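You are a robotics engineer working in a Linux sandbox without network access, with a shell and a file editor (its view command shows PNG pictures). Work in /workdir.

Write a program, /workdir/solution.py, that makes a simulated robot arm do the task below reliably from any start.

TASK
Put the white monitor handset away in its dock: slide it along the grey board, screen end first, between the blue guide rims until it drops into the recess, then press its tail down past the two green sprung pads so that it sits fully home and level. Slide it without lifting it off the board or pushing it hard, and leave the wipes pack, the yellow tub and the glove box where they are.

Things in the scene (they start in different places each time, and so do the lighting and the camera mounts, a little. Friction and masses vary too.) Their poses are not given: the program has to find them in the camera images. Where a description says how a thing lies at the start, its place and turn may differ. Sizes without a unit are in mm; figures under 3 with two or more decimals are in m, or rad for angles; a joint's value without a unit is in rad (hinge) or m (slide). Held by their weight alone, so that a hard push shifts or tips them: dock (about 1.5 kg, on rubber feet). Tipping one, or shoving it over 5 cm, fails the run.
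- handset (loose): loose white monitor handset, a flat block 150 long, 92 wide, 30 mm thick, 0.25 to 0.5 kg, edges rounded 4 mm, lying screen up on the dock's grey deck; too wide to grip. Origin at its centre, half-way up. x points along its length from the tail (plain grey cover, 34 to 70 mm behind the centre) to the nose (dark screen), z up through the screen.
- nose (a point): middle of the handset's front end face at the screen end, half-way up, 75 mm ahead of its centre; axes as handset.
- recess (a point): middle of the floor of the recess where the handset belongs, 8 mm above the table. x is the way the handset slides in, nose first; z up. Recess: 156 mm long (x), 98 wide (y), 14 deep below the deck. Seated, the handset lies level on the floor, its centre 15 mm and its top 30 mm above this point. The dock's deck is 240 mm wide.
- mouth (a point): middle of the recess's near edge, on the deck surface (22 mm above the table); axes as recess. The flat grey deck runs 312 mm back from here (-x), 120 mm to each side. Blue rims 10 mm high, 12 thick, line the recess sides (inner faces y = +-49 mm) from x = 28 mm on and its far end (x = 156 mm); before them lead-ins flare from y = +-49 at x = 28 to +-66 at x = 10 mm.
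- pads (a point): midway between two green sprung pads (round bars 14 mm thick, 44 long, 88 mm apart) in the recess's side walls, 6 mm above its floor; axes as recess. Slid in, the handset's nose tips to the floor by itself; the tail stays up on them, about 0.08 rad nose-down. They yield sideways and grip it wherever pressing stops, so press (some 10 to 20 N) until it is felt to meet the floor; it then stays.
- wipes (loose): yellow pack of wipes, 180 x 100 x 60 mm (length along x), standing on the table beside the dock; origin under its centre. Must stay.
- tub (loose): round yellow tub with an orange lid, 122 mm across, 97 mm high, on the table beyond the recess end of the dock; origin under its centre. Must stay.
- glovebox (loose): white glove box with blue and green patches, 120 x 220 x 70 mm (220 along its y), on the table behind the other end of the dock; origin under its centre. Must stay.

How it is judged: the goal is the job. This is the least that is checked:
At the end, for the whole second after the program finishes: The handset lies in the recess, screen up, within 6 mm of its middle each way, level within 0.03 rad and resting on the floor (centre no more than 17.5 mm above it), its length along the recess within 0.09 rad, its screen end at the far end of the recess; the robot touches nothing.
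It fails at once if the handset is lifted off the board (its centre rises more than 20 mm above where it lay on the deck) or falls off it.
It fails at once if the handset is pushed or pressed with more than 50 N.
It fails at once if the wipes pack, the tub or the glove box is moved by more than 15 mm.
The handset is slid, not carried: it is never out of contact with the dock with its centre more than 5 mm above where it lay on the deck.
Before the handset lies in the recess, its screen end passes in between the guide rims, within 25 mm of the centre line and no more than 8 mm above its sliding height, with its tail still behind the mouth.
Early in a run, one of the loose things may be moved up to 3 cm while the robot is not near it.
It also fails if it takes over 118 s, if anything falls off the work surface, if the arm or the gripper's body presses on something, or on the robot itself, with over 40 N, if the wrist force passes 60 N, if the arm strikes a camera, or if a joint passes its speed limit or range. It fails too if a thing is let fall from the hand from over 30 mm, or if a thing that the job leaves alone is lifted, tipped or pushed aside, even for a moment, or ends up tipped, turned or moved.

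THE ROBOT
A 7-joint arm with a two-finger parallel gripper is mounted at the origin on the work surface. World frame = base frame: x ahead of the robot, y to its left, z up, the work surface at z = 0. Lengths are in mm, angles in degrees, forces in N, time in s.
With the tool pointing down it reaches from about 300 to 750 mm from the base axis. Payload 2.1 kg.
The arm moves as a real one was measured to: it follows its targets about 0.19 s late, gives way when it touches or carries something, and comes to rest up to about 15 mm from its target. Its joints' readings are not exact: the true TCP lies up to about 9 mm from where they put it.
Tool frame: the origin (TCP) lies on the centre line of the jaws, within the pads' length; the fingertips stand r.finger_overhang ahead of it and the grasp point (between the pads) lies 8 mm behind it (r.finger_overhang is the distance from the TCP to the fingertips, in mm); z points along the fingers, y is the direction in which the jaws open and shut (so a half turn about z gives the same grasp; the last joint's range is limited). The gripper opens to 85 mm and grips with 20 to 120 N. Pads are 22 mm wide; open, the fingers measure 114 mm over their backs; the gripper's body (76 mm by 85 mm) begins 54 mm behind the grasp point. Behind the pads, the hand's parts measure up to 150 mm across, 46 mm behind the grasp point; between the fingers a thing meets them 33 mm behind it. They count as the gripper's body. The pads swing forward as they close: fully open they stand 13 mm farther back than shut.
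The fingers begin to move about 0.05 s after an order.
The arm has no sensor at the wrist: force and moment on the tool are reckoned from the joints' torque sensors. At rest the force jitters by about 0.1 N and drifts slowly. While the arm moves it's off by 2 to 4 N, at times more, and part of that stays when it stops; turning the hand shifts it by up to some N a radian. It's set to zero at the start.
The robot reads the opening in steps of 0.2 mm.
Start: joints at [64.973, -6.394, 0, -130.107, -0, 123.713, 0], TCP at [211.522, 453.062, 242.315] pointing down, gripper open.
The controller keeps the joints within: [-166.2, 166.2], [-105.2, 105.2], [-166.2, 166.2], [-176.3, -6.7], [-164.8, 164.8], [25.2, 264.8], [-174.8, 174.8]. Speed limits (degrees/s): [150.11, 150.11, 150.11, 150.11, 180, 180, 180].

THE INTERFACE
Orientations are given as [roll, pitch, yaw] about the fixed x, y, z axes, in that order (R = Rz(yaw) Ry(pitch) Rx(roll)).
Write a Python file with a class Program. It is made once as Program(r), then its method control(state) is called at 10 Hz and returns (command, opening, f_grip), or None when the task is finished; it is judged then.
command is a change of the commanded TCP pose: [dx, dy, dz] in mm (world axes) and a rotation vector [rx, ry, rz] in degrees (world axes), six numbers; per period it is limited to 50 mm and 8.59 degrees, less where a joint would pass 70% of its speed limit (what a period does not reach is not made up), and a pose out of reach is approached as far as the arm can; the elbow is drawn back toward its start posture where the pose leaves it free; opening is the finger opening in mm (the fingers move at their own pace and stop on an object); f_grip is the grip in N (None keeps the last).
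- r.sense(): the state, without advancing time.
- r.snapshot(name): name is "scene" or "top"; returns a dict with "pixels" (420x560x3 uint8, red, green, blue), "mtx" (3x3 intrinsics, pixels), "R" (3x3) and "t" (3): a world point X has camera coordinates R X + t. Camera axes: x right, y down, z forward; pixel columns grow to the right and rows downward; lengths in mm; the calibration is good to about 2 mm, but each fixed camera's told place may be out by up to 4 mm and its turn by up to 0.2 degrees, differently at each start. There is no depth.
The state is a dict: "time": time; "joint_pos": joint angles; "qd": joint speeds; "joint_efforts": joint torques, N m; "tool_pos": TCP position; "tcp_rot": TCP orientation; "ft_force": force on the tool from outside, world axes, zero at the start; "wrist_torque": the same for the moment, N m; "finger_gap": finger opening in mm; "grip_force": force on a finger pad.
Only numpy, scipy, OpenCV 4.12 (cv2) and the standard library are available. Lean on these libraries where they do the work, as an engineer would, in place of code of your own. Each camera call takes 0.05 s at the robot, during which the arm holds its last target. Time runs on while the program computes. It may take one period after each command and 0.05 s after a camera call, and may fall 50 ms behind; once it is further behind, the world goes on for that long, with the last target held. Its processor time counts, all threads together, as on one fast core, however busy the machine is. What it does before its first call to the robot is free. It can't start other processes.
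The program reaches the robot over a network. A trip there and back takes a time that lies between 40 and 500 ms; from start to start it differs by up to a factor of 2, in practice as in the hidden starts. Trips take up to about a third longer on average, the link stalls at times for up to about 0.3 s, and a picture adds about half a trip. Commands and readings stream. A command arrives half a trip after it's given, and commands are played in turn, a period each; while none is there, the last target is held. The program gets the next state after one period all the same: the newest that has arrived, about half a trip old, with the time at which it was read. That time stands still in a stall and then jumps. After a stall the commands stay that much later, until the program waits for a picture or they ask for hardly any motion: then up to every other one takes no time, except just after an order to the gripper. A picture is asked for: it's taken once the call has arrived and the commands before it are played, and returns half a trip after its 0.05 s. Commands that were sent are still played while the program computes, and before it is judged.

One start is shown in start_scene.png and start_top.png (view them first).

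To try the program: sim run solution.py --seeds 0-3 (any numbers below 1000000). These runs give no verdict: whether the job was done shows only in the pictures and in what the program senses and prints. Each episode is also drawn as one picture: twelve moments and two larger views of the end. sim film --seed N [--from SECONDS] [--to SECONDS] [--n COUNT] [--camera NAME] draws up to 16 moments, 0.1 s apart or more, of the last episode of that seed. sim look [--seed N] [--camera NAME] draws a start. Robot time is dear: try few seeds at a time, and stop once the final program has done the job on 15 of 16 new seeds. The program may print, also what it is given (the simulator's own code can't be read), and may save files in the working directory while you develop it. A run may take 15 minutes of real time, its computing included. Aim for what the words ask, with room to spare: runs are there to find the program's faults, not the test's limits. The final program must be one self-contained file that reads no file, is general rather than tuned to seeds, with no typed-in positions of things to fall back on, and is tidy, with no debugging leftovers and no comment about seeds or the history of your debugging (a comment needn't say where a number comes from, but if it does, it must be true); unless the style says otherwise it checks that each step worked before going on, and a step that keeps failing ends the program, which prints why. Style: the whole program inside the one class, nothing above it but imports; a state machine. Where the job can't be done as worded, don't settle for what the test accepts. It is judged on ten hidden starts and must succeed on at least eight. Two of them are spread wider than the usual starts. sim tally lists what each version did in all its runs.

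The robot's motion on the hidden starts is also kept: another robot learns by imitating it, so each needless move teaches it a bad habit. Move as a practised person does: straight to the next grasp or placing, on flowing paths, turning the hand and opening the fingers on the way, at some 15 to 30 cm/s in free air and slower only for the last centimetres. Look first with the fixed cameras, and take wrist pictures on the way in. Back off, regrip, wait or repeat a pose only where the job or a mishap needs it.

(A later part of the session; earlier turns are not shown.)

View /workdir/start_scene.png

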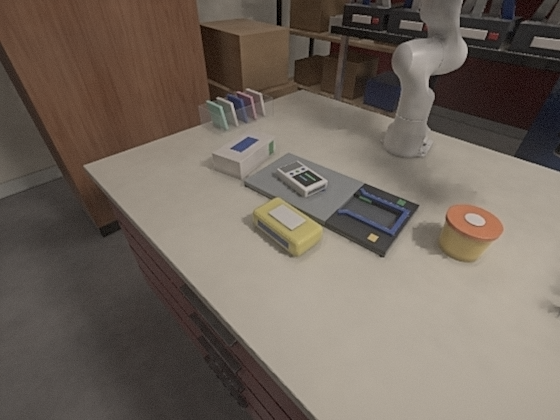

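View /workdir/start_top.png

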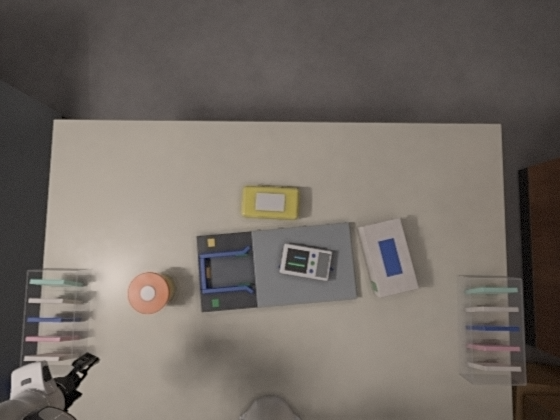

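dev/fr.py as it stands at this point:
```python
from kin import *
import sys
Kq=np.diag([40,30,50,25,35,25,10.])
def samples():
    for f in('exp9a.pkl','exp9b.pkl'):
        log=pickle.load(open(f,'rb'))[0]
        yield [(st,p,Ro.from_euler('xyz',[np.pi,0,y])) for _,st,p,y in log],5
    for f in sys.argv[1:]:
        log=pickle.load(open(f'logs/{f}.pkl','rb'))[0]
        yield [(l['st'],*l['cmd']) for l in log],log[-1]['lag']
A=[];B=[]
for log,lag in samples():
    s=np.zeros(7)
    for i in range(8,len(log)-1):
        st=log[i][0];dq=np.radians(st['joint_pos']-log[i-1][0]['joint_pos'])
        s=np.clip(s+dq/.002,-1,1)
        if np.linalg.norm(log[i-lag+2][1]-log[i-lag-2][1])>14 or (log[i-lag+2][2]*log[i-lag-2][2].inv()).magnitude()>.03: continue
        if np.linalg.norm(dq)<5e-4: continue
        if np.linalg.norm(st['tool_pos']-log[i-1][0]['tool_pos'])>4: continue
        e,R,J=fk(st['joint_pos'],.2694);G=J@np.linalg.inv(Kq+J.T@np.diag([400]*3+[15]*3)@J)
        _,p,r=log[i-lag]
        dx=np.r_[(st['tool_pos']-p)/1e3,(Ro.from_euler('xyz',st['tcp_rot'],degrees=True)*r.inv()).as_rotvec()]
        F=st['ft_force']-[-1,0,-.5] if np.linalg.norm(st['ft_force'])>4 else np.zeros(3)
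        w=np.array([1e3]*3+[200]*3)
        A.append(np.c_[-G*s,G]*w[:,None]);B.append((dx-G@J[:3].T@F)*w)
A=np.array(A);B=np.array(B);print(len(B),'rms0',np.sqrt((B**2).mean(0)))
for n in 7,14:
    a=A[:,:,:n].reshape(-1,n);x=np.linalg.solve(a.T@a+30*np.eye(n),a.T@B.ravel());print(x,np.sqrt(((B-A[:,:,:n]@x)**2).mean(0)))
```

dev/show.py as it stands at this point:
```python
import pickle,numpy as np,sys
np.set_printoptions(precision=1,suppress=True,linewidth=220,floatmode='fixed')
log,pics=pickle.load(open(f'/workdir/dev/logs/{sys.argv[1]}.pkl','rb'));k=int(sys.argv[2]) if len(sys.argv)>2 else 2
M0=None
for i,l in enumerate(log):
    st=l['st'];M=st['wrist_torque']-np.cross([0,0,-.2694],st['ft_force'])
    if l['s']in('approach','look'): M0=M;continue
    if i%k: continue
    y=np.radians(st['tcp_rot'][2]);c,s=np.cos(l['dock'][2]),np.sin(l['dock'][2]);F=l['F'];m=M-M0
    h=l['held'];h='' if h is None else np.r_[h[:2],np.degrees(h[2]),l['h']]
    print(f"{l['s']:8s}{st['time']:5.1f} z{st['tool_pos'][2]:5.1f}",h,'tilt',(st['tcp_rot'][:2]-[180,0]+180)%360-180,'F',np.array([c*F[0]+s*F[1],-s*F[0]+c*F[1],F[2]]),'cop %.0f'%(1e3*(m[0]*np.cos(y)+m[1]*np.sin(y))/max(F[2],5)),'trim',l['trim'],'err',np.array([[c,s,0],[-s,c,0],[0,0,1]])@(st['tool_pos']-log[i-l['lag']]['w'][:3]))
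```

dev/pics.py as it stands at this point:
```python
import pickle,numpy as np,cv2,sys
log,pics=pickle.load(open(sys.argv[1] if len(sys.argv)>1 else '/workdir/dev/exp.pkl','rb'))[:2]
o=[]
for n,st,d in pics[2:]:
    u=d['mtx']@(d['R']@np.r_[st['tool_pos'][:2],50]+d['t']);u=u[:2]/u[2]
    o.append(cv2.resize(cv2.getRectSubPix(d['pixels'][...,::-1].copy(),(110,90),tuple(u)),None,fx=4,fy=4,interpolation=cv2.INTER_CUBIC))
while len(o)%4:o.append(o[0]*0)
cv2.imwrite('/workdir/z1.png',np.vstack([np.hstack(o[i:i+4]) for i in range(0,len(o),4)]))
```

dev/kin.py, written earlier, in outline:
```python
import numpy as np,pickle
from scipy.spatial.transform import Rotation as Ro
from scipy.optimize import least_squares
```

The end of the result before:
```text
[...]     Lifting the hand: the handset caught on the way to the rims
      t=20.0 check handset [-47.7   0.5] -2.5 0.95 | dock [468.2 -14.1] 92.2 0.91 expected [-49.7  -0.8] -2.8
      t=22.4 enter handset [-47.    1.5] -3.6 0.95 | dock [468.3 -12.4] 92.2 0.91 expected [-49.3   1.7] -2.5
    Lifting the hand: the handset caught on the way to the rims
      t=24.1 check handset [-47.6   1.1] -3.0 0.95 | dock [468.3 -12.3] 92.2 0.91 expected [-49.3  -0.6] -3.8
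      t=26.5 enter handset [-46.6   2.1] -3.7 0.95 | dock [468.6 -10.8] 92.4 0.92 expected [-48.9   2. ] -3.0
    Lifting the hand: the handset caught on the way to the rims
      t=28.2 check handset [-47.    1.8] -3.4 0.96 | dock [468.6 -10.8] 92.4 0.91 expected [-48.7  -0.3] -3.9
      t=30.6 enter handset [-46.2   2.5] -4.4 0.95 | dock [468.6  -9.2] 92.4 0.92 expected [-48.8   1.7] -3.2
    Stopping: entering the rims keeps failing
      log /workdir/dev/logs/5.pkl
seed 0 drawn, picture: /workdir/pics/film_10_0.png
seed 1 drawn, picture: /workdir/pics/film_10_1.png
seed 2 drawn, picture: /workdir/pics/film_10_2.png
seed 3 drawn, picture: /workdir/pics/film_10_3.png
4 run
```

```bash
cd /workdir/dev; python3 fr.py 1 2 3 4 5; python3 show.py 3 2 | sed -n 1,42p; python3 show.py 5 2 | sed -n 1,30p; python3 show.py 4 2 | sed -n 5,48p; python3 pics.py logs/3.pkl
```

View /workdir/z1.png

```text
259 rms0 [4.827 3.923 3.953 1.745 3.081 1.861]
[ 0.446 -0.029 -0.175  0.839  0.27   0.696  0.202] [3.55  3.402 4.424 1.322 2.112 1.495]
[ 0.529  0.569 -0.322  0.376  0.217  0.649  0.213 -0.029  1.452 -0.319 -1.094  0.13  -0.301  0.015] [2.908 3.405 2.68  1.329 1.988 1.462]
touch     3.5 z 94.4 [-147.9   31.5    9.1   35.4] tilt [0.5 0.3] F [0.0 0.0 0.0] cop 2 trim [ 5.9  0.2  0.0  0.3 -0.7  0.0] err [-5.2  6.0 -5.8]
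touch     3.9 z 72.9 [-148.0   29.1    9.1   13.9] tilt [0.6 0.3] F [-0.4  0.5  0.4] cop -33 trim [ 5.9  0.2  0.0  0.3 -0.7  0.0] err [-1.6  4.8 -9.8]
touch     4.1 z 73.5 [-147.2   25.9    9.1   14.5] tilt [0.1 0.1] F [ 0.1 -0.1  0.7] cop -17 trim [ 5.9  0.2  0.0  0.3 -0.7  0.0] err [-0.9  1.7 -7.5]
touch     4.3 z 72.3 [-148.4   24.6    9.0   13.3] tilt [-0.2 -0.3] F [ 0.1  0.0 -0.1] cop -27 trim [ 5.9  0.2  0.0  0.3 -0.7  0.0] err [-0.1 -0.7 -8.6]
touch     4.5 z 69.7 [-148.9   23.8    9.0   10.7] tilt [-0.4 -0.7] F [-0.6 -0.2  1.5] cop -8 trim [ 5.9  0.2  0.0  0.3 -0.7  0.0] err [ 1.9 -2.8 -4.9]
touch     4.7 z 62.5 [-148.1   23.6    8.9    3.5] tilt [-0.5 -0.9] F [-0.5 -0.2  1.0] cop -11 trim [ 5.9  0.2  0.0  0.3 -0.7  0.0] err [ 2.9 -3.1 -4.3]
touch     4.9 z 59.4 [-147.8   23.6    9.2    0.4] tilt [-0.6 -1.0] F [ 0.2  2.0 11.5] cop 21 trim [ 5.9  0.2  0.0  0.3 -0.7  0.0] err [ 3.2 -3.3  0.4]
touch     5.1 z 59.2 [-147.5   24.1    9.6    0.2] tilt [-0.5 -1.1] F [-0.3  2.3 15.6] cop 21 trim [ 5.9  0.2  0.0  0.3 -0.7  0.0] err [ 3.5 -3.2  0.2]
align     5.3 z 59.0 [-147.9   31.6    9.2   -0.1] tilt [-0.5 -1.1] F [-0.6  3.1 20.0] cop 18 trim [ 5.5 -0.1  1.7  0.3 -0.6 -0.0] err [ 3.6 -3.1  0.0]
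align     5.5 z 59.0 [-147.7   31.4    9.2   -0.2] tilt [-0.4 -1.0] F [-2.9  5.0 22.2] cop 15 trim [ 4.8 -0.8  4.8  0.3 -0.4 -0.0] err [ 3.8 -3.2 -0.0]
align     5.7 z 59.1 [-144.9   28.2    9.0   -0.0] tilt [-0.4 -0.6] F [-4.1  2.2 15.3] cop 19 trim [ 4.5 -0.9  5.0  0.3 -0.2 -0.1] err [ 2.9 -3.1 -0.0]
align     5.9 z 59.1 [-135.8   18.6    7.3   -0.0] tilt [-0.3 -0.5] F [-3.0  1.6 12.2] cop 6 trim [ 3.6 -1.5  4.2  0.4 -0.1 -0.1] err [ 7.9 -7.8 -0.0]
align     6.1 z 59.1 [-126.4    8.1    4.8   -0.1] tilt [-0.3 -0.5] F [-2.9  1.9 11.8] cop -10 trim [ 2.3 -2.4  3.3  0.4 -0.1 -0.2] err [ 9.3 -9.4 -0.1]
enter     6.3 z 59.0 [-68.9 -10.5   0.6  -0.1] tilt [-0.3 -0.6] F [-1.9  1.9 14.6] cop -1 trim [ 0.9 -3.2  2.7  0.4 -0.0 -0.3] err [ 9.0 -9.8 -0.1]
enter     6.9 z 59.0 [-68.6 -11.0   0.4  -0.2] tilt [-0.4 -0.6] F [-1.2  2.0 13.9] cop -8 trim [-1.1 -4.2  2.7  0.3  0.1 -0.3] err [ 7.5 -9.0 -0.2]
enter     7.1 z 59.2 [-68.6 -11.4   0.2   0.1] tilt [-0.3 -0.6] F [-0.3  0.9  6.1] cop -39 trim [-2.6 -5.0  2.7  0.2  0.2 -0.3] err [ 6.4 -8.2  0.1]
enter     7.3 z 59.7 [-69.0 -11.7  -0.1   0.6] tilt [-0.0 -0.7] F [ 0.6 -1.0  0.2] cop -5 trim [-3.0 -5.2  2.6  0.0  0.2 -0.3] err [ 1.9 -2.8  0.7]
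enter     7.5 z 61.0 [-72.3 -11.5  -0.1   1.8] tilt [ 0.2 -0.5] F [ 0.3 -2.1 -1.0] cop 10 trim [-3.0 -4.8  3.0 -0.1  0.2 -0.2] err [-3.4 -0.0  1.2]
enter     7.7 z 73.0 [-83.9 -12.3  -0.3  13.9] tilt [ 0.1 -0.2] F [ 1.3 -1.6  0.2] cop 0 trim [-3.0 -4.8  3.0 -0.1  0.2 -0.2] err [-8.8 -0.9 -2.4]
enter     7.9 z 83.9 [-109.8  -12.8   -0.3   24.8] tilt [-0.3 -0.2] F [ 0.8 -1.7  1.9] cop 12 trim [-3.0 -4.8  3.0 -0.1  0.2 -0.2] err [-13.1  -2.6  -0.5]
enter     8.1 z 75.4 [-133.5   -5.0   -0.1   16.2] tilt [ 0.2 -0.3] F [ 0.7 -1.4  1.2] cop -0 trim [-3.0 -4.8  3.0 -0.1  0.2 -0.2] err [-14.2   3.6  -2.5]
enter     8.3 z 56.3 [-142.7   -1.5    0.1   -2.8] tilt [ 0.4 -0.2] F [-0.5 -0.4  1.1] cop -14 trim [-3.0 -4.8  3.0 -0.1  0.2 -0.2] err [-9.2  5.9 -2.7]
enter     8.5 z 40.7 [-141.2    0.1    0.4  -18.4] tilt [ 0.6 -0.3] F [-0.4 -1.5  0.4] cop 4 trim [-3.0 -4.8  3.0 -0.1  0.2 -0.2] err [-5.2  7.0 -2.8]
enter     8.7 z 39.4 [-136.2   -0.1    0.8  -19.8] tilt [ 0.5 -0.4] F [-0.8 -0.3  0.7] cop -20 trim [-3.0 -4.8  3.0 -0.1  0.2 -0.2] err [-0.5  6.3 -3.8]
enter     8.9 z 39.4 [-127.0   -1.0    0.9  -19.7] tilt [ 0.4 -0.5] F [-0.5 -0.8  0.6] cop -12 trim [-2.5 -4.9  3.3 -0.1  0.2 -0.2] err [ 2.2  5.0 -3.7]
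enter     9.1 z 40.6 [-114.2   -2.4    0.9  -18.5] tilt [ 0.3 -0.4] F [-2.5 -0.2  0.4] cop -17 trim [-1.7 -5.0  3.9 -0.2  0.1 -0.2] err [ 2.3  3.4 -2.5]
enter     9.3 z 40.8 [-101.6   -2.5    0.7  -18.4] tilt [ 0.4 -0.3] F [-0.9 -0.7  1.5] cop 4 trim [-1.3 -5.0  4.4 -0.3  0.0 -0.2] err [ 2.0  2.2 -2.4]
enter     9.4 z 40.8 [-89.7  -2.0   0.5 -18.3] tilt [ 0.4 -0.3] F [-1.4 -0.6 -0.1] cop -16 trim [-1.0 -5.0  4.9 -0.4 -0.0 -0.2] err [ 1.0  1.5 -2.3]
enter     9.7 z 41.3 [-75.5  -1.1   0.3 -17.9] tilt [ 0.3 -0.2] F [-2.7 -0.7  0.8] cop -5 trim [-0.8 -5.0  5.3 -0.4 -0.1 -0.1] err [ 2.3  1.1 -1.9]
enter     9.9 z 41.9 [-62.6  -0.2   0.1 -17.3] tilt [ 0.2 -0.1] F [-1.1 -1.0  0.2] cop -8 trim [-0.7 -5.0  5.5 -0.5 -0.1 -0.1] err [ 2.3  0.8 -1.3]
enter    10.1 z 42.3 [-54.1   1.4  -0.1 -16.9] tilt [0.3 0.2] F [-5.9  0.3  0.0] cop -14 trim [-0.5 -5.1  5.7 -0.5 -0.2 -0.1] err [-2.2  1.6 -0.9]
enter    10.6 z 42.2 [-49.0  -1.6  -0.7 -16.9] tilt [0.2 0.6] F [-5.5 -0.1  1.0] cop -15 trim [-0.1 -5.2  5.9 -0.4 -0.2 -0.1] err [-6.2  2.3 -0.9]
enter    10.8 z 42.2 [-49.2  -1.7  -0.7 -16.9] tilt [0.2 0.6] F [-1.3 -0.4  0.1] cop -8 trim [ 0.4 -5.3  6.1 -0.3 -0.3  0.0] err [-14.7   2.3  -0.9]
enter    10.9 z 43.5 [-49.8  -3.0  -0.8 -15.6] tilt [-0.0  0.5] F [ 0.1 -0.8  0.2] cop -10 trim [ 0.2 -5.3  6.1 -0.2 -0.3  0.0] err [ 0.5 -1.1  0.4]
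enter    11.1 z 43.8 [-49.0  -2.9  -0.8 -15.4] tilt [-0.0  0.5] F [-3.6 -0.3 -0.5] cop -18 trim [-0.0 -5.3  6.0 -0.1 -0.4  0.1] err [-2.7 -1.3  0.6]
enter    11.3 z 43.7 [-49.9  -0.6  -1.3 -15.4] tilt [-0.0  0.5] F [-6.7  0.6 -0.3] cop -30 trim [-0.3 -5.3  5.9  0.0 -0.4  0.1] err [-10.2  -1.5   0.6]
enter    11.8 z 43.7 [-49.9  -0.6  -1.3 -15.4] tilt [-0.0  0.5] F [-6.6  0.5 -0.4] cop -24 trim [-0.4 -4.4  5.7  0.1 -0.4  0.1] err [-15.8  -1.7   0.6]
enter    12.0 z 43.8 [-51.0  -1.0  -1.5 -15.3] tilt [-0.0  0.4] F [-0.4 -1.2 -0.6] cop -13 trim [-0.3 -3.2  5.6  0.2 -0.4  0.1] err [-17.6  -1.9   0.7]
enter    12.2 z 43.9 [-50.3  -1.2  -1.4 -15.2] tilt [-0.1  0.3] F [-3.5 -0.1  0.4] cop -19 trim [-0.4 -3.1  5.5  0.3 -0.4  0.1] err [-1.8 -0.3  0.8]
enter    12.4 z 43.9 [-49.6  -0.5  -1.4 -15.2] tilt [-0.0  0.3] F [-5.6 -0.5  0.2] cop -34 trim [-0.4 -3.0  5.3  0.3 -0.4  0.1] err [-8.0 -0.1  0.8]
enter    12.9 z 43.9 [-48.1  -0.2  -1.3 -15.2] tilt [0.1 0.1] F [-5.2 -1.2  0.5] cop 12 trim [-0.3 -3.0  5.1  0.4 -0.4  0.1] err [-9.8  0.6  0.8]
enter    13.1 z 43.9 [-49.1  -0.4  -1.4 -15.2] tilt [0.1 0.1] F [ 0.2 -1.9  0.8] cop 17 trim [-0.2 -2.8  5.0  0.4 -0.4  0.1] err [-13.4   0.6   0.8]
touch     4.3 z 71.7 [-190.5   -3.8  -13.8   12.7] tilt [0.8 0.4] F [-0.1  0.5 -0.6] cop 6 trim [ 4.6 -2.6  0.0  0.2 -0.8  0.0] err [ -1.2   3.8 -28.4]
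touch     4.5 z 72.4 [-191.4   -4.7  -13.9   13.4] tilt [0.7 0.4] F [-0.4  1.4 -0.2] cop -25 trim [ 4.6 -2.6  0.0  0.2 -0.8  0.0] err [  1.6   4.0 -10.4]
touch     4.7 z 72.9 [-191.5   -7.6  -13.8   13.9] tilt [0.4 0.2] F [ 0.5  1.2 -1.0] cop -22 trim [ 4.6 -2.6  0.0  0.2 -0.8  0.0] err [ 1.5  1.1 -8.1]
touch     4.9 z 72.9 [-192.1  -11.8  -13.7   13.9] tilt [-0.1 -0.3] F [ 0.2  0.8 -0.8] cop -4 trim [ 4.6 -2.6  0.0  0.2 -0.8  0.0] err [ 0.8 -1.7 -6.7]
touch     5.1 z 67.6 [-192.4  -12.5  -13.8    8.6] tilt [-0.2 -0.7] F [-0.2 -0.9 -0.5] cop 70 trim [ 4.6 -2.6  0.0  0.2 -0.8  0.0] err [ 0.5 -1.9 -4.0]
touch     5.3 z 59.5 [-192.3  -12.8  -13.8    0.5] tilt [-0.3 -0.8] F [ 3.7  6.2 14.9] cop 38 trim [ 4.6 -2.6  0.0  0.2 -0.8  0.0] err [ 0.6 -2.2 -3.7]
touch     5.5 z 59.5 [-192.5  -13.2  -13.6    0.5] tilt [-0.3 -1.0] F [ 2.1  3.3 13.4] cop 45 trim [ 4.6 -2.6  0.0  0.2 -0.8  0.0] err [ 0.3 -2.7  0.5]
align     5.7 z 59.3 [-189.5   -3.0  -13.6   -0.1] tilt [-0.3 -1.1] F [ 2.2  3.4 17.6] cop 42 trim [ 4.4 -2.6  1.4  0.2 -0.7 -0.0] err [ 0.3 -3.0  0.3]
align     5.9 z 59.1 [-189.4   -3.0  -13.6   -0.3] tilt [-0.2 -1.1] F [ 2.3  4.1 20.8] cop 29 trim [ 3.9 -2.7  4.0  0.2 -0.6 -0.0] err [ 0.4 -3.0  0.1]
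align     6.1 z 59.0 [-189.1   -3.2  -13.6   -0.4] tilt [-0.0 -0.9] F [-0.8  4.9 19.2] cop 14 trim [ 3.6 -2.8  5.7  0.2 -0.5 -0.0] err [ 0.7 -3.2  0.0]
align     6.3 z 59.0 [-187.8   -4.4  -12.3   -0.3] tilt [-0.1 -0.3] F [-5.1  3.2 15.5] cop 27 trim [ 3.3 -2.8  6.1  0.2 -0.4 -0.1] err [-0.3 -2.2 -0.3]
align     6.5 z 59.0 [-179.2   -6.6  -10.1   -0.3] tilt [-0.2  0.1] F [-5.9  1.9 13.5] cop 38 trim [ 2.6 -2.7  5.9  0.3 -0.3 -0.2] err [-1.0 -5.2 -0.3]
align     6.7 z 59.0 [-165.4   -8.8   -7.9   -0.4] tilt [-0.3  0.1] F [-5.8  1.1 13.3] cop 45 trim [ 1.4 -2.7  5.5  0.3 -0.1 -0.3] err [ 1.6 -7.7 -0.4]
align     6.9 z 58.9 [-154.2   -9.2   -6.2   -0.4] tilt [-0.2  0.0] F [-5.5  0.8 12.8] cop 40 trim [ 0.1 -2.7  4.9  0.3 -0.0 -0.3] err [ 1.7 -8.4 -0.4]
align     7.1 z 58.9 [-142.0   -9.0   -4.3   -0.5] tilt [-0.2  0.0] F [-6.8 -0.1 12.3] cop 48 trim [-1.3 -2.6  4.4  0.3  0.1 -0.3] err [ 2.8 -8.4 -0.5]
align     7.3 z 58.8 [-124.4  -12.3   -7.4   -0.6] tilt [-0.2  0.0] F [-5.2 -2.0 12.8] cop 27 trim [-2.6 -2.5  3.7  0.3  0.2 -0.3] err [ 3.5 -8.3 -0.6]
align     8.0 z 58.8 [-124.4  -12.2   -7.3   -0.6] tilt [-0.3  0.0] F [-5.1 -2.0 12.9] cop 53 trim [-3.7 -3.2  3.2  0.3  0.4 -0.3] err [ 5.4 -7.1 -0.6]
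align     8.2 z 58.8 [-124.3  -12.2   -7.3   -0.6] tilt [-0.3  0.0] F [-5.0 -2.0 13.1] cop 53 trim [-4.8 -3.6  2.7  0.2  0.5 -0.3] err [ 1.8 -6.7 -0.6]
align     8.4 z 58.7 [-124.4  -12.0   -7.2   -0.6] tilt [-0.3 -0.0] F [-2.8 -3.2 14.5] cop 52 trim [-4.8 -3.5  2.5  0.2  0.7 -0.3] err [-0.1  0.0 -0.6]
align     8.6 z 58.7 [-124.2  -11.4   -7.8   -0.7] tilt [-0.3 -0.2] F [-0.7 -5.4 13.8] cop 58 trim [-4.9 -3.6  2.0  0.2  0.8 -0.4] err [ 0.1 -1.2 -0.7]
align     9.2 z 58.6 [-123.9  -10.2   -7.7   -0.8] tilt [-0.1 -0.3] F [-0.8 -4.9 13.4] cop 32 trim [-5.0 -3.8  1.6  0.2  0.9 -0.4] err [ 0.9 -0.6 -0.8]
align     9.4 z 58.6 [-123.9  -10.1   -7.7   -0.8] tilt [-0.1 -0.3] F [-0.8 -4.8 13.5] cop 30 trim [-5.0 -3.9  1.2  0.2  1.0 -0.5] err [-0.3 -2.3 -0.8]
align     9.6 z 58.6 [-123.9  -10.1   -7.6   -0.8] tilt [-0.1 -0.3] F [-0.6 -4.3 14.6] cop 29 trim [-5.1 -3.9  1.0  0.1  1.1 -0.5] err [ 0.2  1.2 -0.8]
enter     9.8 z 58.6 [-71.2  18.2  11.7  -0.8] tilt [-0.0 -0.2] F [-1.4 -3.7 14.4] cop 26 trim [-5.1 -4.0  1.2  0.1  1.2 -0.5] err [-0.2  0.8 -0.8]
enter    10.4 z 58.6 [-71.2  18.5  11.8  -0.8] tilt [ 0.2 -0.3] F [-1.3 -3.2 14.2] cop -0 trim [-4.9 -3.8  1.3  0.1  1.1 -0.5] err [-0.7  1.4 -0.8]
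enter    10.6 z 58.6 [-71.3  18.6  11.9  -0.7] tilt [ 0.2 -0.3] F [-1.3 -3.7 11.4] cop 5 trim [-4.8 -3.6  1.4  0.0  1.1 -0.5] err [-1.8 -0.3 -0.7]
enter    10.8 z 59.0 [-71.7  18.4  12.0  -0.4] tilt [ 0.1 -0.3] F [1.3 0.3 4.8] cop 26 trim [-4.9 -3.4  1.4 -0.0  1.1 -0.4] err [-1.6 -0.6 -0.1]
enter    11.0 z 59.3 [-72.0  18.8  12.2  -0.1] tilt [ 0.2 -0.4] F [-0.2 -0.7 -0.7] cop 38 trim [-4.9 -3.3  1.4 -0.1  1.0 -0.3] err [-0.6 -0.2  0.7]
enter    11.2 z 65.0 [-76.5  20.3  11.6   5.7] tilt [ 1.0 -0.9] F [ 0.9  0.8 -2.7] cop 9 trim [-4.8 -3.3  1.8 -0.1  1.0 -0.2] err [-4.4  2.3 -0.2]
enter    11.4 z 79.1 [-92.7  15.6   8.3  19.8] tilt [ 0.9 -0.8] F [ 1.5  0.6 -1.7] cop 16 trim [-4.8 -3.3  1.8 -0.1  1.0 -0.2] err [-6.9  1.8 -2.0]
touch     4.5 z 64.5 [-149.0    8.3  -18.1    5.5] tilt [ 0.0 -0.8] F [0.4 0.7 1.6] cop -57 trim [ 5.7  1.4  0.0  0.5 -0.6  0.0] err [ 2.4 -1.0 -3.0]
touch     4.7 z 59.6 [-148.8    7.2  -18.2    0.6] tilt [-0.0 -1.1] F [-0.3  2.7  8.8] cop -6 trim [ 5.7  1.4  0.0  0.5 -0.6  0.0] err [ 2.6 -2.0  0.6]
touch     4.9 z 59.4 [-148.8    7.0  -18.0    0.4] tilt [ 0.1 -1.2] F [-0.3  4.6 14.5] cop -13 trim [ 5.7  1.4  0.0  0.5 -0.6  0.0] err [ 2.5 -2.5  0.4]
align     5.1 z 59.2 [-156.6   16.7  -18.2   -0.1] tilt [ 0.1 -1.2] F [-0.2  5.2 17.9] cop -12 trim [ 5.4  1.2  1.4  0.5 -0.7 -0.0] err [ 2.5 -2.4  0.2]
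align     5.3 z 59.1 [-156.5   16.8  -18.1   -0.2] tilt [ 0.1 -1.1] F [-1.2  6.7 21.1] cop -18 trim [ 4.9  0.7  4.1  0.4 -0.8 -0.1] err [ 2.6 -2.4  0.1]
align     5.5 z 59.2 [-154.7   14.3  -17.4   -0.1] tilt [-0.1 -0.8] F [-3.5  5.1 13.8] cop -47 trim [ 4.6  0.7  4.1  0.3 -1.0 -0.1] err [ 1.7 -2.9 -0.1]
align     5.7 z 59.0 [-149.4    8.9  -15.8   -0.3] tilt [-0.5 -0.6] F [-4.7  3.1 12.6] cop -4 trim [ 4.0  0.7  3.3  0.3 -1.1 -0.0] err [ 3.3 -6.3 -0.3]
align     5.9 z 59.0 [-140.9    4.4  -12.7   -0.3] tilt [-0.7 -0.5] F [-3.4  3.1 13.1] cop 12 trim [ 3.2  0.7  2.8  0.3 -1.0  0.2] err [ 4.5 -7.1 -0.3]
align     6.1 z 59.0 [-133.6    2.2   -9.2   -0.3] tilt [-0.8 -0.4] F [-4.6  3.2 13.5] cop 23 trim [ 2.5  0.6  2.2  0.3 -0.9  0.4] err [ 4.4 -5.9 -0.3]
align     6.3 z 58.9 [-126.5    0.3   -5.4   -0.4] tilt [-0.7 -0.4] F [-4.5  2.2 13.1] cop 54 trim [ 2.1  0.5  1.6  0.3 -0.7  0.6] err [ 4.2 -4.5 -0.4]
align     6.9 z 58.7 [-124.7   -9.9   -5.9   -0.6] tilt [-0.5 -0.5] F [-3.1  2.9 14.3] cop 24 trim [ 1.4  0.1  1.3  0.4 -0.6  0.6] err [ 7.2 -6.9 -0.6]
align     7.1 z 58.7 [-124.6   -9.9   -5.8   -0.6] tilt [-0.5 -0.5] F [-3.8  2.6 14.5] cop 17 trim [ 0.4 -0.5  1.1  0.4 -0.5  0.6] err [ 3.8 -4.1 -0.6]
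align     7.3 z 58.6 [-124.3   -9.8   -5.6   -0.7] tilt [-0.4 -0.4] F [-3.4  1.2 15.0] cop -11 trim [ 0.4 -0.6  1.2  0.4 -0.5  0.6] err [ 0.4 -0.3 -0.7]
align     7.5 z 58.5 [-122.6   -8.7   -4.1   -0.8] tilt [-0.5 -0.5] F [-2.4 -0.8 15.8] cop 3 trim [ 0.2 -0.8  1.3  0.4 -0.4  0.5] err [ 1.0 -1.7 -0.8]
enter     8.0 z 58.6 [-66.8   5.0   6.2  -0.7] tilt [-0.9 -0.5] F [-3.3 -3.7 15.1] cop 30 trim [-0.3 -1.2  1.6  0.3 -0.3  0.3] err [ 1.8 -3.7 -0.7]
enter     8.2 z 58.8 [-66.8   5.1   6.3  -0.5] tilt [-0.9 -0.5] F [-2.9 -3.1 13.1] cop 29 trim [-0.8 -1.7  1.7  0.3 -0.1 -0.0] err [ 0.7 -5.3 -0.5]
enter     8.4 z 59.3 [-67.0   4.7   6.3  -0.0] tilt [-0.9 -0.5] F [-0.4 -1.0  2.4] cop 18 trim [-1.4 -1.7  1.7  0.2  0.1 -0.0] err [ 0.3 -3.9  0.2]
enter     8.6 z 59.6 [-67.7   6.0   6.2   0.3] tilt [-0.2 -0.6] F [-0.1 -0.0 -1.5] cop 23 trim [-1.4 -1.6  1.5  0.1  0.2 -0.0] err [-0.8  1.0  1.0]
enter     8.8 z 64.4 [-70.6   4.5   5.8   5.1] tilt [ 0.0 -0.7] F [ 0.8 -0.8 -2.3] cop 72 trim [-1.3 -1.5  2.0 -0.0  0.2 -0.0] err [-2.8  0.1 -1.0]
enter     9.0 z 77.6 [-84.9   0.1   3.6  18.3] tilt [-0.1 -0.6] F [ 2.1 -0.3 -0.5] cop 41 trim [-1.3 -1.5  2.0 -0.0  0.2 -0.0] err [-2.2 -1.4 -3.7]
enter     9.2 z 82.7 [-111.6   -5.1    0.7   23.4] tilt [-0.4 -0.3] F [ 0.4  0.0 -0.3] cop 0 trim [-1.3 -1.5  2.0 -0.0  0.2 -0.0] err [-6.2 -2.6 -1.3]
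enter     9.4 z 74.8 [-132.0   -2.6   -1.6   15.5] tilt [ 0.2 -0.1] F [1.3 0.9 1.0] cop -62 trim [-1.3 -1.5  2.0 -0.0  0.2 -0.0] err [-5.2  2.9 -0.6]
enter     9.6 z 55.8 [-143.4   -2.5   -2.8   -3.5] tilt [0.4 0.0] F [0.1 0.7 0.2] cop -54 trim [-1.3 -1.5  2.0 -0.0  0.2 -0.0] err [-3.6  4.7 -0.3]
enter     9.8 z 40.0 [-145.4   -1.3   -3.1  -19.3] tilt [0.6 0.2] F [ 0.4  0.6 -0.6] cop -37 trim [-1.3 -1.5  2.0 -0.0  0.2 -0.0] err [-3.8  6.2 -3.3]
enter    10.0 z 38.6 [-143.6   -2.0   -3.3  -20.7] tilt [0.6 0.1] F [-0.8 -0.1 -0.7] cop 19 trim [-1.3 -1.5  2.0 -0.0  0.2 -0.0] err [-2.2  5.9 -4.7]
enter    10.2 z 38.5 [-133.5   -2.8   -3.4  -20.7] tilt [ 0.5 -0.2] F [-1.1  0.4 -0.9] cop -10 trim [-0.8 -1.6  2.4 -0.0  0.1 -0.0] err [ 1.3  5.6 -4.7]
enter    10.4 z 38.6 [-119.4   -3.3   -3.3  -20.7] tilt [ 0.5 -0.3] F [-1.1  0.3 -0.7] cop -12 trim [ 0.4 -1.8  3.4 -0.1  0.0 -0.1] err [ 2.7  5.7 -4.7]
enter    10.6 z 38.6 [-105.6   -3.0   -2.8  -20.7] tilt [ 0.5 -0.4] F [-1.2 -0.2 -1.5] cop 22 trim [ 1.3 -1.9  4.3 -0.2 -0.0 -0.0] err [ 3.6  4.4 -4.7]
enter    10.8 z 39.5 [-92.6  -2.4  -2.2 -19.8] tilt [ 0.4 -0.4] F [-1.1  0.1 -1.7] cop 7 trim [ 1.8 -1.9  5.1 -0.3 -0.1 -0.0] err [ 3.7  2.9 -3.8]
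enter    11.0 z 40.6 [-79.8  -1.6  -1.6 -18.7] tilt [ 0.3 -0.3] F [-1.7 -0.4 -1.2] cop 26 trim [ 2.2 -1.9  5.7 -0.4 -0.1 -0.0] err [ 3.6  1.6 -2.7]
enter    11.2 z 41.5 [-66.9  -0.4  -1.0 -17.7] tilt [ 0.2 -0.3] F [-1.0 -0.1 -1.2] cop 6 trim [ 2.3 -2.0  6.1 -0.4 -0.2  0.0] err [ 3.6  0.7 -1.7]
enter    11.4 z 41.8 [-57.5   1.5  -0.1 -17.5] tilt [0.1 0.1] F [-7.6  3.7  1.8] cop -21 trim [ 2.4 -2.0  6.4 -0.5 -0.2 -0.0] err [ 0.2  0.6 -1.5]
check    11.6 z 42.3 [-55.9   2.2  -0.0 -17.0] tilt [0.3 0.5] F [-7.3  2.5 -2.3] cop -32 trim [ 2.5 -2.0  6.6 -0.4 -0.2 -0.0] err [-11.2   2.2  -1.0]
check    11.8 z 44.1 [-47.6   1.2  -0.3 -15.2] tilt [0.5 0.6] F [-6.6  0.2 -0.8] cop 52 trim [ 2.5 -2.0  6.6 -0.4 -0.2 -0.0] err [-14.4   1.7   0.8]
check    12.0 z 44.7 [-44.0   0.7  -0.3 -14.6] tilt [0.4 0.6] F [-1.7  0.2 -1.0] cop 11 trim [ 2.5 -2.0  6.6 -0.4 -0.2 -0.0] err [-14.0   1.2   1.4]
check    12.2 z 44.8 [-50.2  -1.2  -0.3 -14.5] tilt [0.1 0.5] F [ 2.0 -0.2 -0.2] cop 11 trim [ 2.5 -2.0  6.6 -0.4 -0.2 -0.0] err [-3.0 -2.1  2.2]
check    12.4 z 47.4 [-60.0  -3.0  -0.5 -11.9] tilt [-0.2  0.5] F [ 0.5  0.3 -1.4] cop -12 trim [ 2.5 -2.0  6.6 -0.4 -0.2 -0.0] err [-4.1 -4.5  3.9]
enter    12.6 z 68.6 [-39.2  -1.3  -0.7   9.3] tilt [-0.4  0.5] F [0.0 0.0 0.0] cop 2 trim [ 2.5 -2.0  6.6 -0.4 -0.2 -0.0] err [-4.6 -5.7 -0.8]
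enter    13.1 z118.2 [-39.3   0.1  -0.7  58.9] tilt [-0.7  0.4] F [ 0.2 -0.7 -0.4] cop 55 trim [ 2.5 -2.0  6.6 -0.4 -0.2 -0.0] err [-4.5 -3.9 15.5]
enter    13.3 z117.1 [-39.3   1.1  -0.7  57.8] tilt [-0.5  0.4] F [0.3 0.2 0.4] cop -10 trim [ 2.5 -2.0  6.6 -0.4 -0.2 -0.0] err [-4.5 -2.9  7.8]
enter    13.5 z108.7 [-39.4   1.5  -0.7  49.4] tilt [0.0 0.5] F [0.5 0.9 1.4] cop -58 trim [ 2.5 -2.0  6.6 -0.4 -0.2 -0.0] err [-3.9  2.4  2.8]
enter    13.7 z 85.4 [-39.2  -0.3  -0.7  26.1] tilt [-0.0  0.5] F [-0.2  0.1  0.2] cop -4 trim [ 2.5 -2.0  6.6 -0.4 -0.2 -0.0] err [-3.6  2.1  2.7]
enter    13.9 z 58.9 [-39.3  -0.3  -0.7  -0.4] tilt [0.0 0.5] F [ 0.9 -0.2  0.1] cop 6 trim [ 2.5 -2.0  6.6 -0.4 -0.2 -0.0] err [-3.6  2.2  0.2]
enter    14.1 z 43.9 [-39.3   0.5  -0.7 -15.4] tilt [0.1 0.5] F [ 0.7 -0.1 -0.2] cop 5 trim [ 2.5 -2.0  6.6 -0.4 -0.2 -0.0] err [-3.6  2.9  0.3]
```

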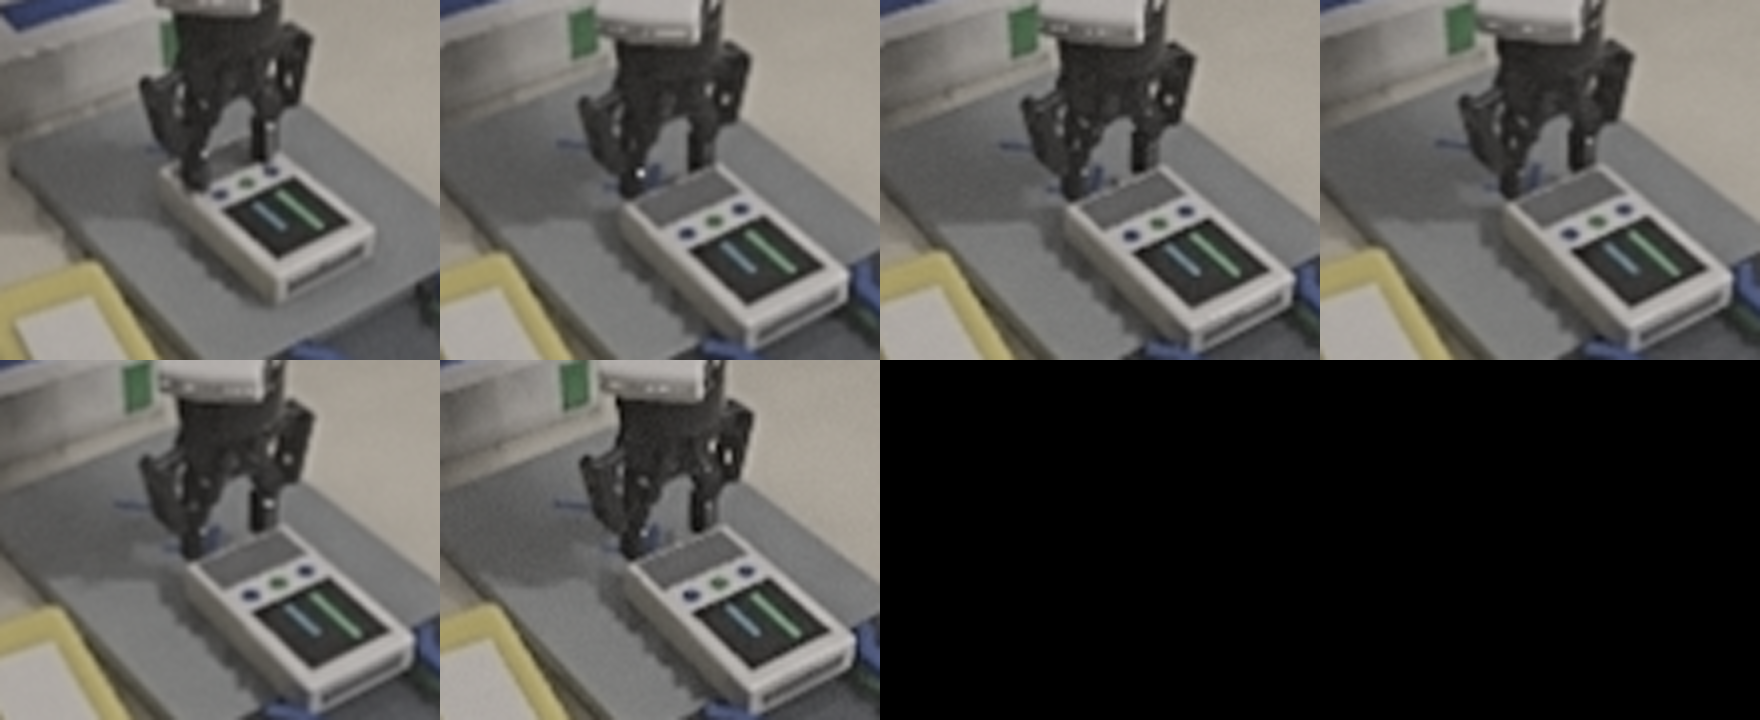

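```bash
cd /workdir/dev; cat > fr2.py <<'E'
from kin import *
import sys
segs=[]
for f in sys.argv[1:]:
    log,pics=pickle.load(open(f'logs/{f}.pkl','rb'));lag=log[-1]['lag']
    pt=[p[1]['time'] for p in pics];T=np.array([l['st']['time'] for l in log])
    C=np.array([np.r_[l['cmd'][0]/1e3] for l in log]);Rs=[l['cmd'][1] for l in log]
    for a,b in zip(pt,pt[1:]):
        idx=[i for i in range(1,len(log)-1) if a<T[i]<b]
        if len(idx)<15: continue
        i0=idx[0]-1;S=[]
        for i in idx[6:-1]:
            st=log[i]['st']
            if not(.07<T[i]-T[i-1]<.13 and .07<T[i+1]-T[i]<.13): continue
            qd=np.radians(log[i+1]['st']['joint_pos']-log[i-1]['st']['joint_pos'])/(T[i+1]-T[i-1])
            e,R,J=fk(st['joint_pos'],.2694);v=J@qd
            if np.linalg.norm(v[:3])>.15 or np.linalg.norm(log[i]['F'])>3.5 or log[i-lag]['w'][6]>0: continue
            dx=[]
            for d in np.arange(0,lag+2,.25):
                k=max(i-d,i0);k0=int(k);u=k-k0
                dx.append(np.r_[C[k0]*(1-u)+C[k0+1]*u-st['tool_pos']/1e3,sum(w*(Rs[j]*Ro.from_euler('xyz',st['tcp_rot'],degrees=True).inv()).as_rotvec() for j,w in((k0,1-u),(k0+1,u)))])
            Kq=np.diag([40,30,50,25,35,25,10.]);Ki=np.linalg.inv(Kq);Jp=Ki@J.T@np.linalg.inv(J@Ki@J.T)
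            S.append((np.array(dx),J,Jp,qd,log[i-lag]['w'][4:]*(np.linalg.norm(v[:2])>.02),st['tool_pos']))
        if len(S)>5: segs.append([np.array(x) for x in zip(*S)]+[lag*4-8])
def res(x,s,k):
    dx,J,Jp,qd,F,pos,_=s;dx=dx[:,k];v=np.einsum('nij,nj->ni',J,qd)
    w=dx*([400]*3+[15]*3)-v*([x[14]]*3+[x[15]]*3);w[:,:3]+=F
    t=np.einsum('nij,ni->nj',J,w)+np.einsum('nji,ni->nj',Jp,dx)*[40,30,50,25,35,25,10]-qd*x[16:23]+x[7:14]
    mv=np.abs(qd)>.004
    return np.where(mv,t-x[:7]*np.sign(qd),np.sign(t)*np.maximum(np.abs(t)-x[:7],0))
x0=np.r_[[.6]*7,[0]*7,37,2,4,6,5,5,3,2,1.];x=x0.copy()
for it in range(4):
    for s in segs: s[-1]=min(range(s[0].shape[1]),key=lambda k:np.abs(res(x,s,k)).sum())
    f=least_squares(lambda x:np.r_[np.concatenate([res(x,s,s[-1]).ravel() for s in segs]),(x-x0)[14:]/x0[14:]*2],x,loss='soft_l1',f_scale=.2);x=f.x
r=np.vstack([res(x,s,s[-1]) for s in segs]);print(len(r),[s[-1]/4 for s in segs]);print('fric',x[:7],'\nbias',x[7:14],'\ndamp',x[14:],'\nmad',np.median(np.abs(r),0),r.std(0))
for s in segs: print(s[5].mean(0).round(),res(x,s,s[-1]).mean(0).round(2))
E
python3 fr2.py 1 2 3 4 5
```

```text
302 [3.5, 3.75, 4.75, 4.75, 3.5, 3.75, 4.0, 5.5, 4.0, 4.0, 4.5, 4.75, 4.75, 4.75, 4.75]
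fric [0.448 1.082 0.85  0.869 0.615 0.834 0.296] 
bias [-0.144  1.601  0.657 -0.861  0.135 -0.195  0.045] 
damp [23.547  2.136  3.503  5.905 -1.837  2.406  0.255  2.61   1.046] 
mad [0.203 0.421 0.281 0.185 0.009 0.161 0.03 ] [0.561 0.995 0.63  0.5   0.125 0.274 0.063]
[ 686. -108.   51.] [-0.09 -0.14 -0.7  -0.12  0.12  0.   -0.04]
[665.  53.  53.] [-0.12  0.2  -0.05 -0.28  0.01 -0.15 -0.01]
[573. -17.  41.] [ 0.29 -0.02 -0.01  0.19  0.15 -0.02 -0.04]
[539. 171.  55.] [ 0.14  0.49  0.23 -0.29 -0.11  0.    0.04]
[ 569. -131.   52.] [ 0.08  0.3  -0.36 -0.2  -0.03 -0.08 -0.03]
[604. -86.  51.] [-0.1  -0.05  0.05 -0.19  0.   -0.04  0.  ]
[612. -49.  58.] [ 0.14 -0.43  0.3   0.13  0.06  0.16  0.02]
[613. -38.  65.] [-0.1  -0.33  0.11  0.05  0.    0.02  0.01]
[625.   8.  54.] [-0.02 -0.2   0.26  0.04  0.    0.    0.05]
[624.  11.  53.] [-0.01 -0.13  0.28  0.   -0.01  0.04  0.02]
[ 469. -216.   52.] [-0.26  0.21 -0.01  0.06 -0.05  0.17 -0.02]
[ 468. -173.   62.] [-0.07 -0.28  0.27  0.14 -0.02  0.11  0.01]
[ 466. -170.   62.] [-0.02 -0.2   0.33  0.08 -0.02  0.1   0.01]
[ 465. -169.   61.] [-0.   -0.24  0.34  0.1  -0.03  0.08  0.02]
[ 465. -166.   61.] [-0.05 -0.31  0.3   0.15 -0.02  0.08  0.02]
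```

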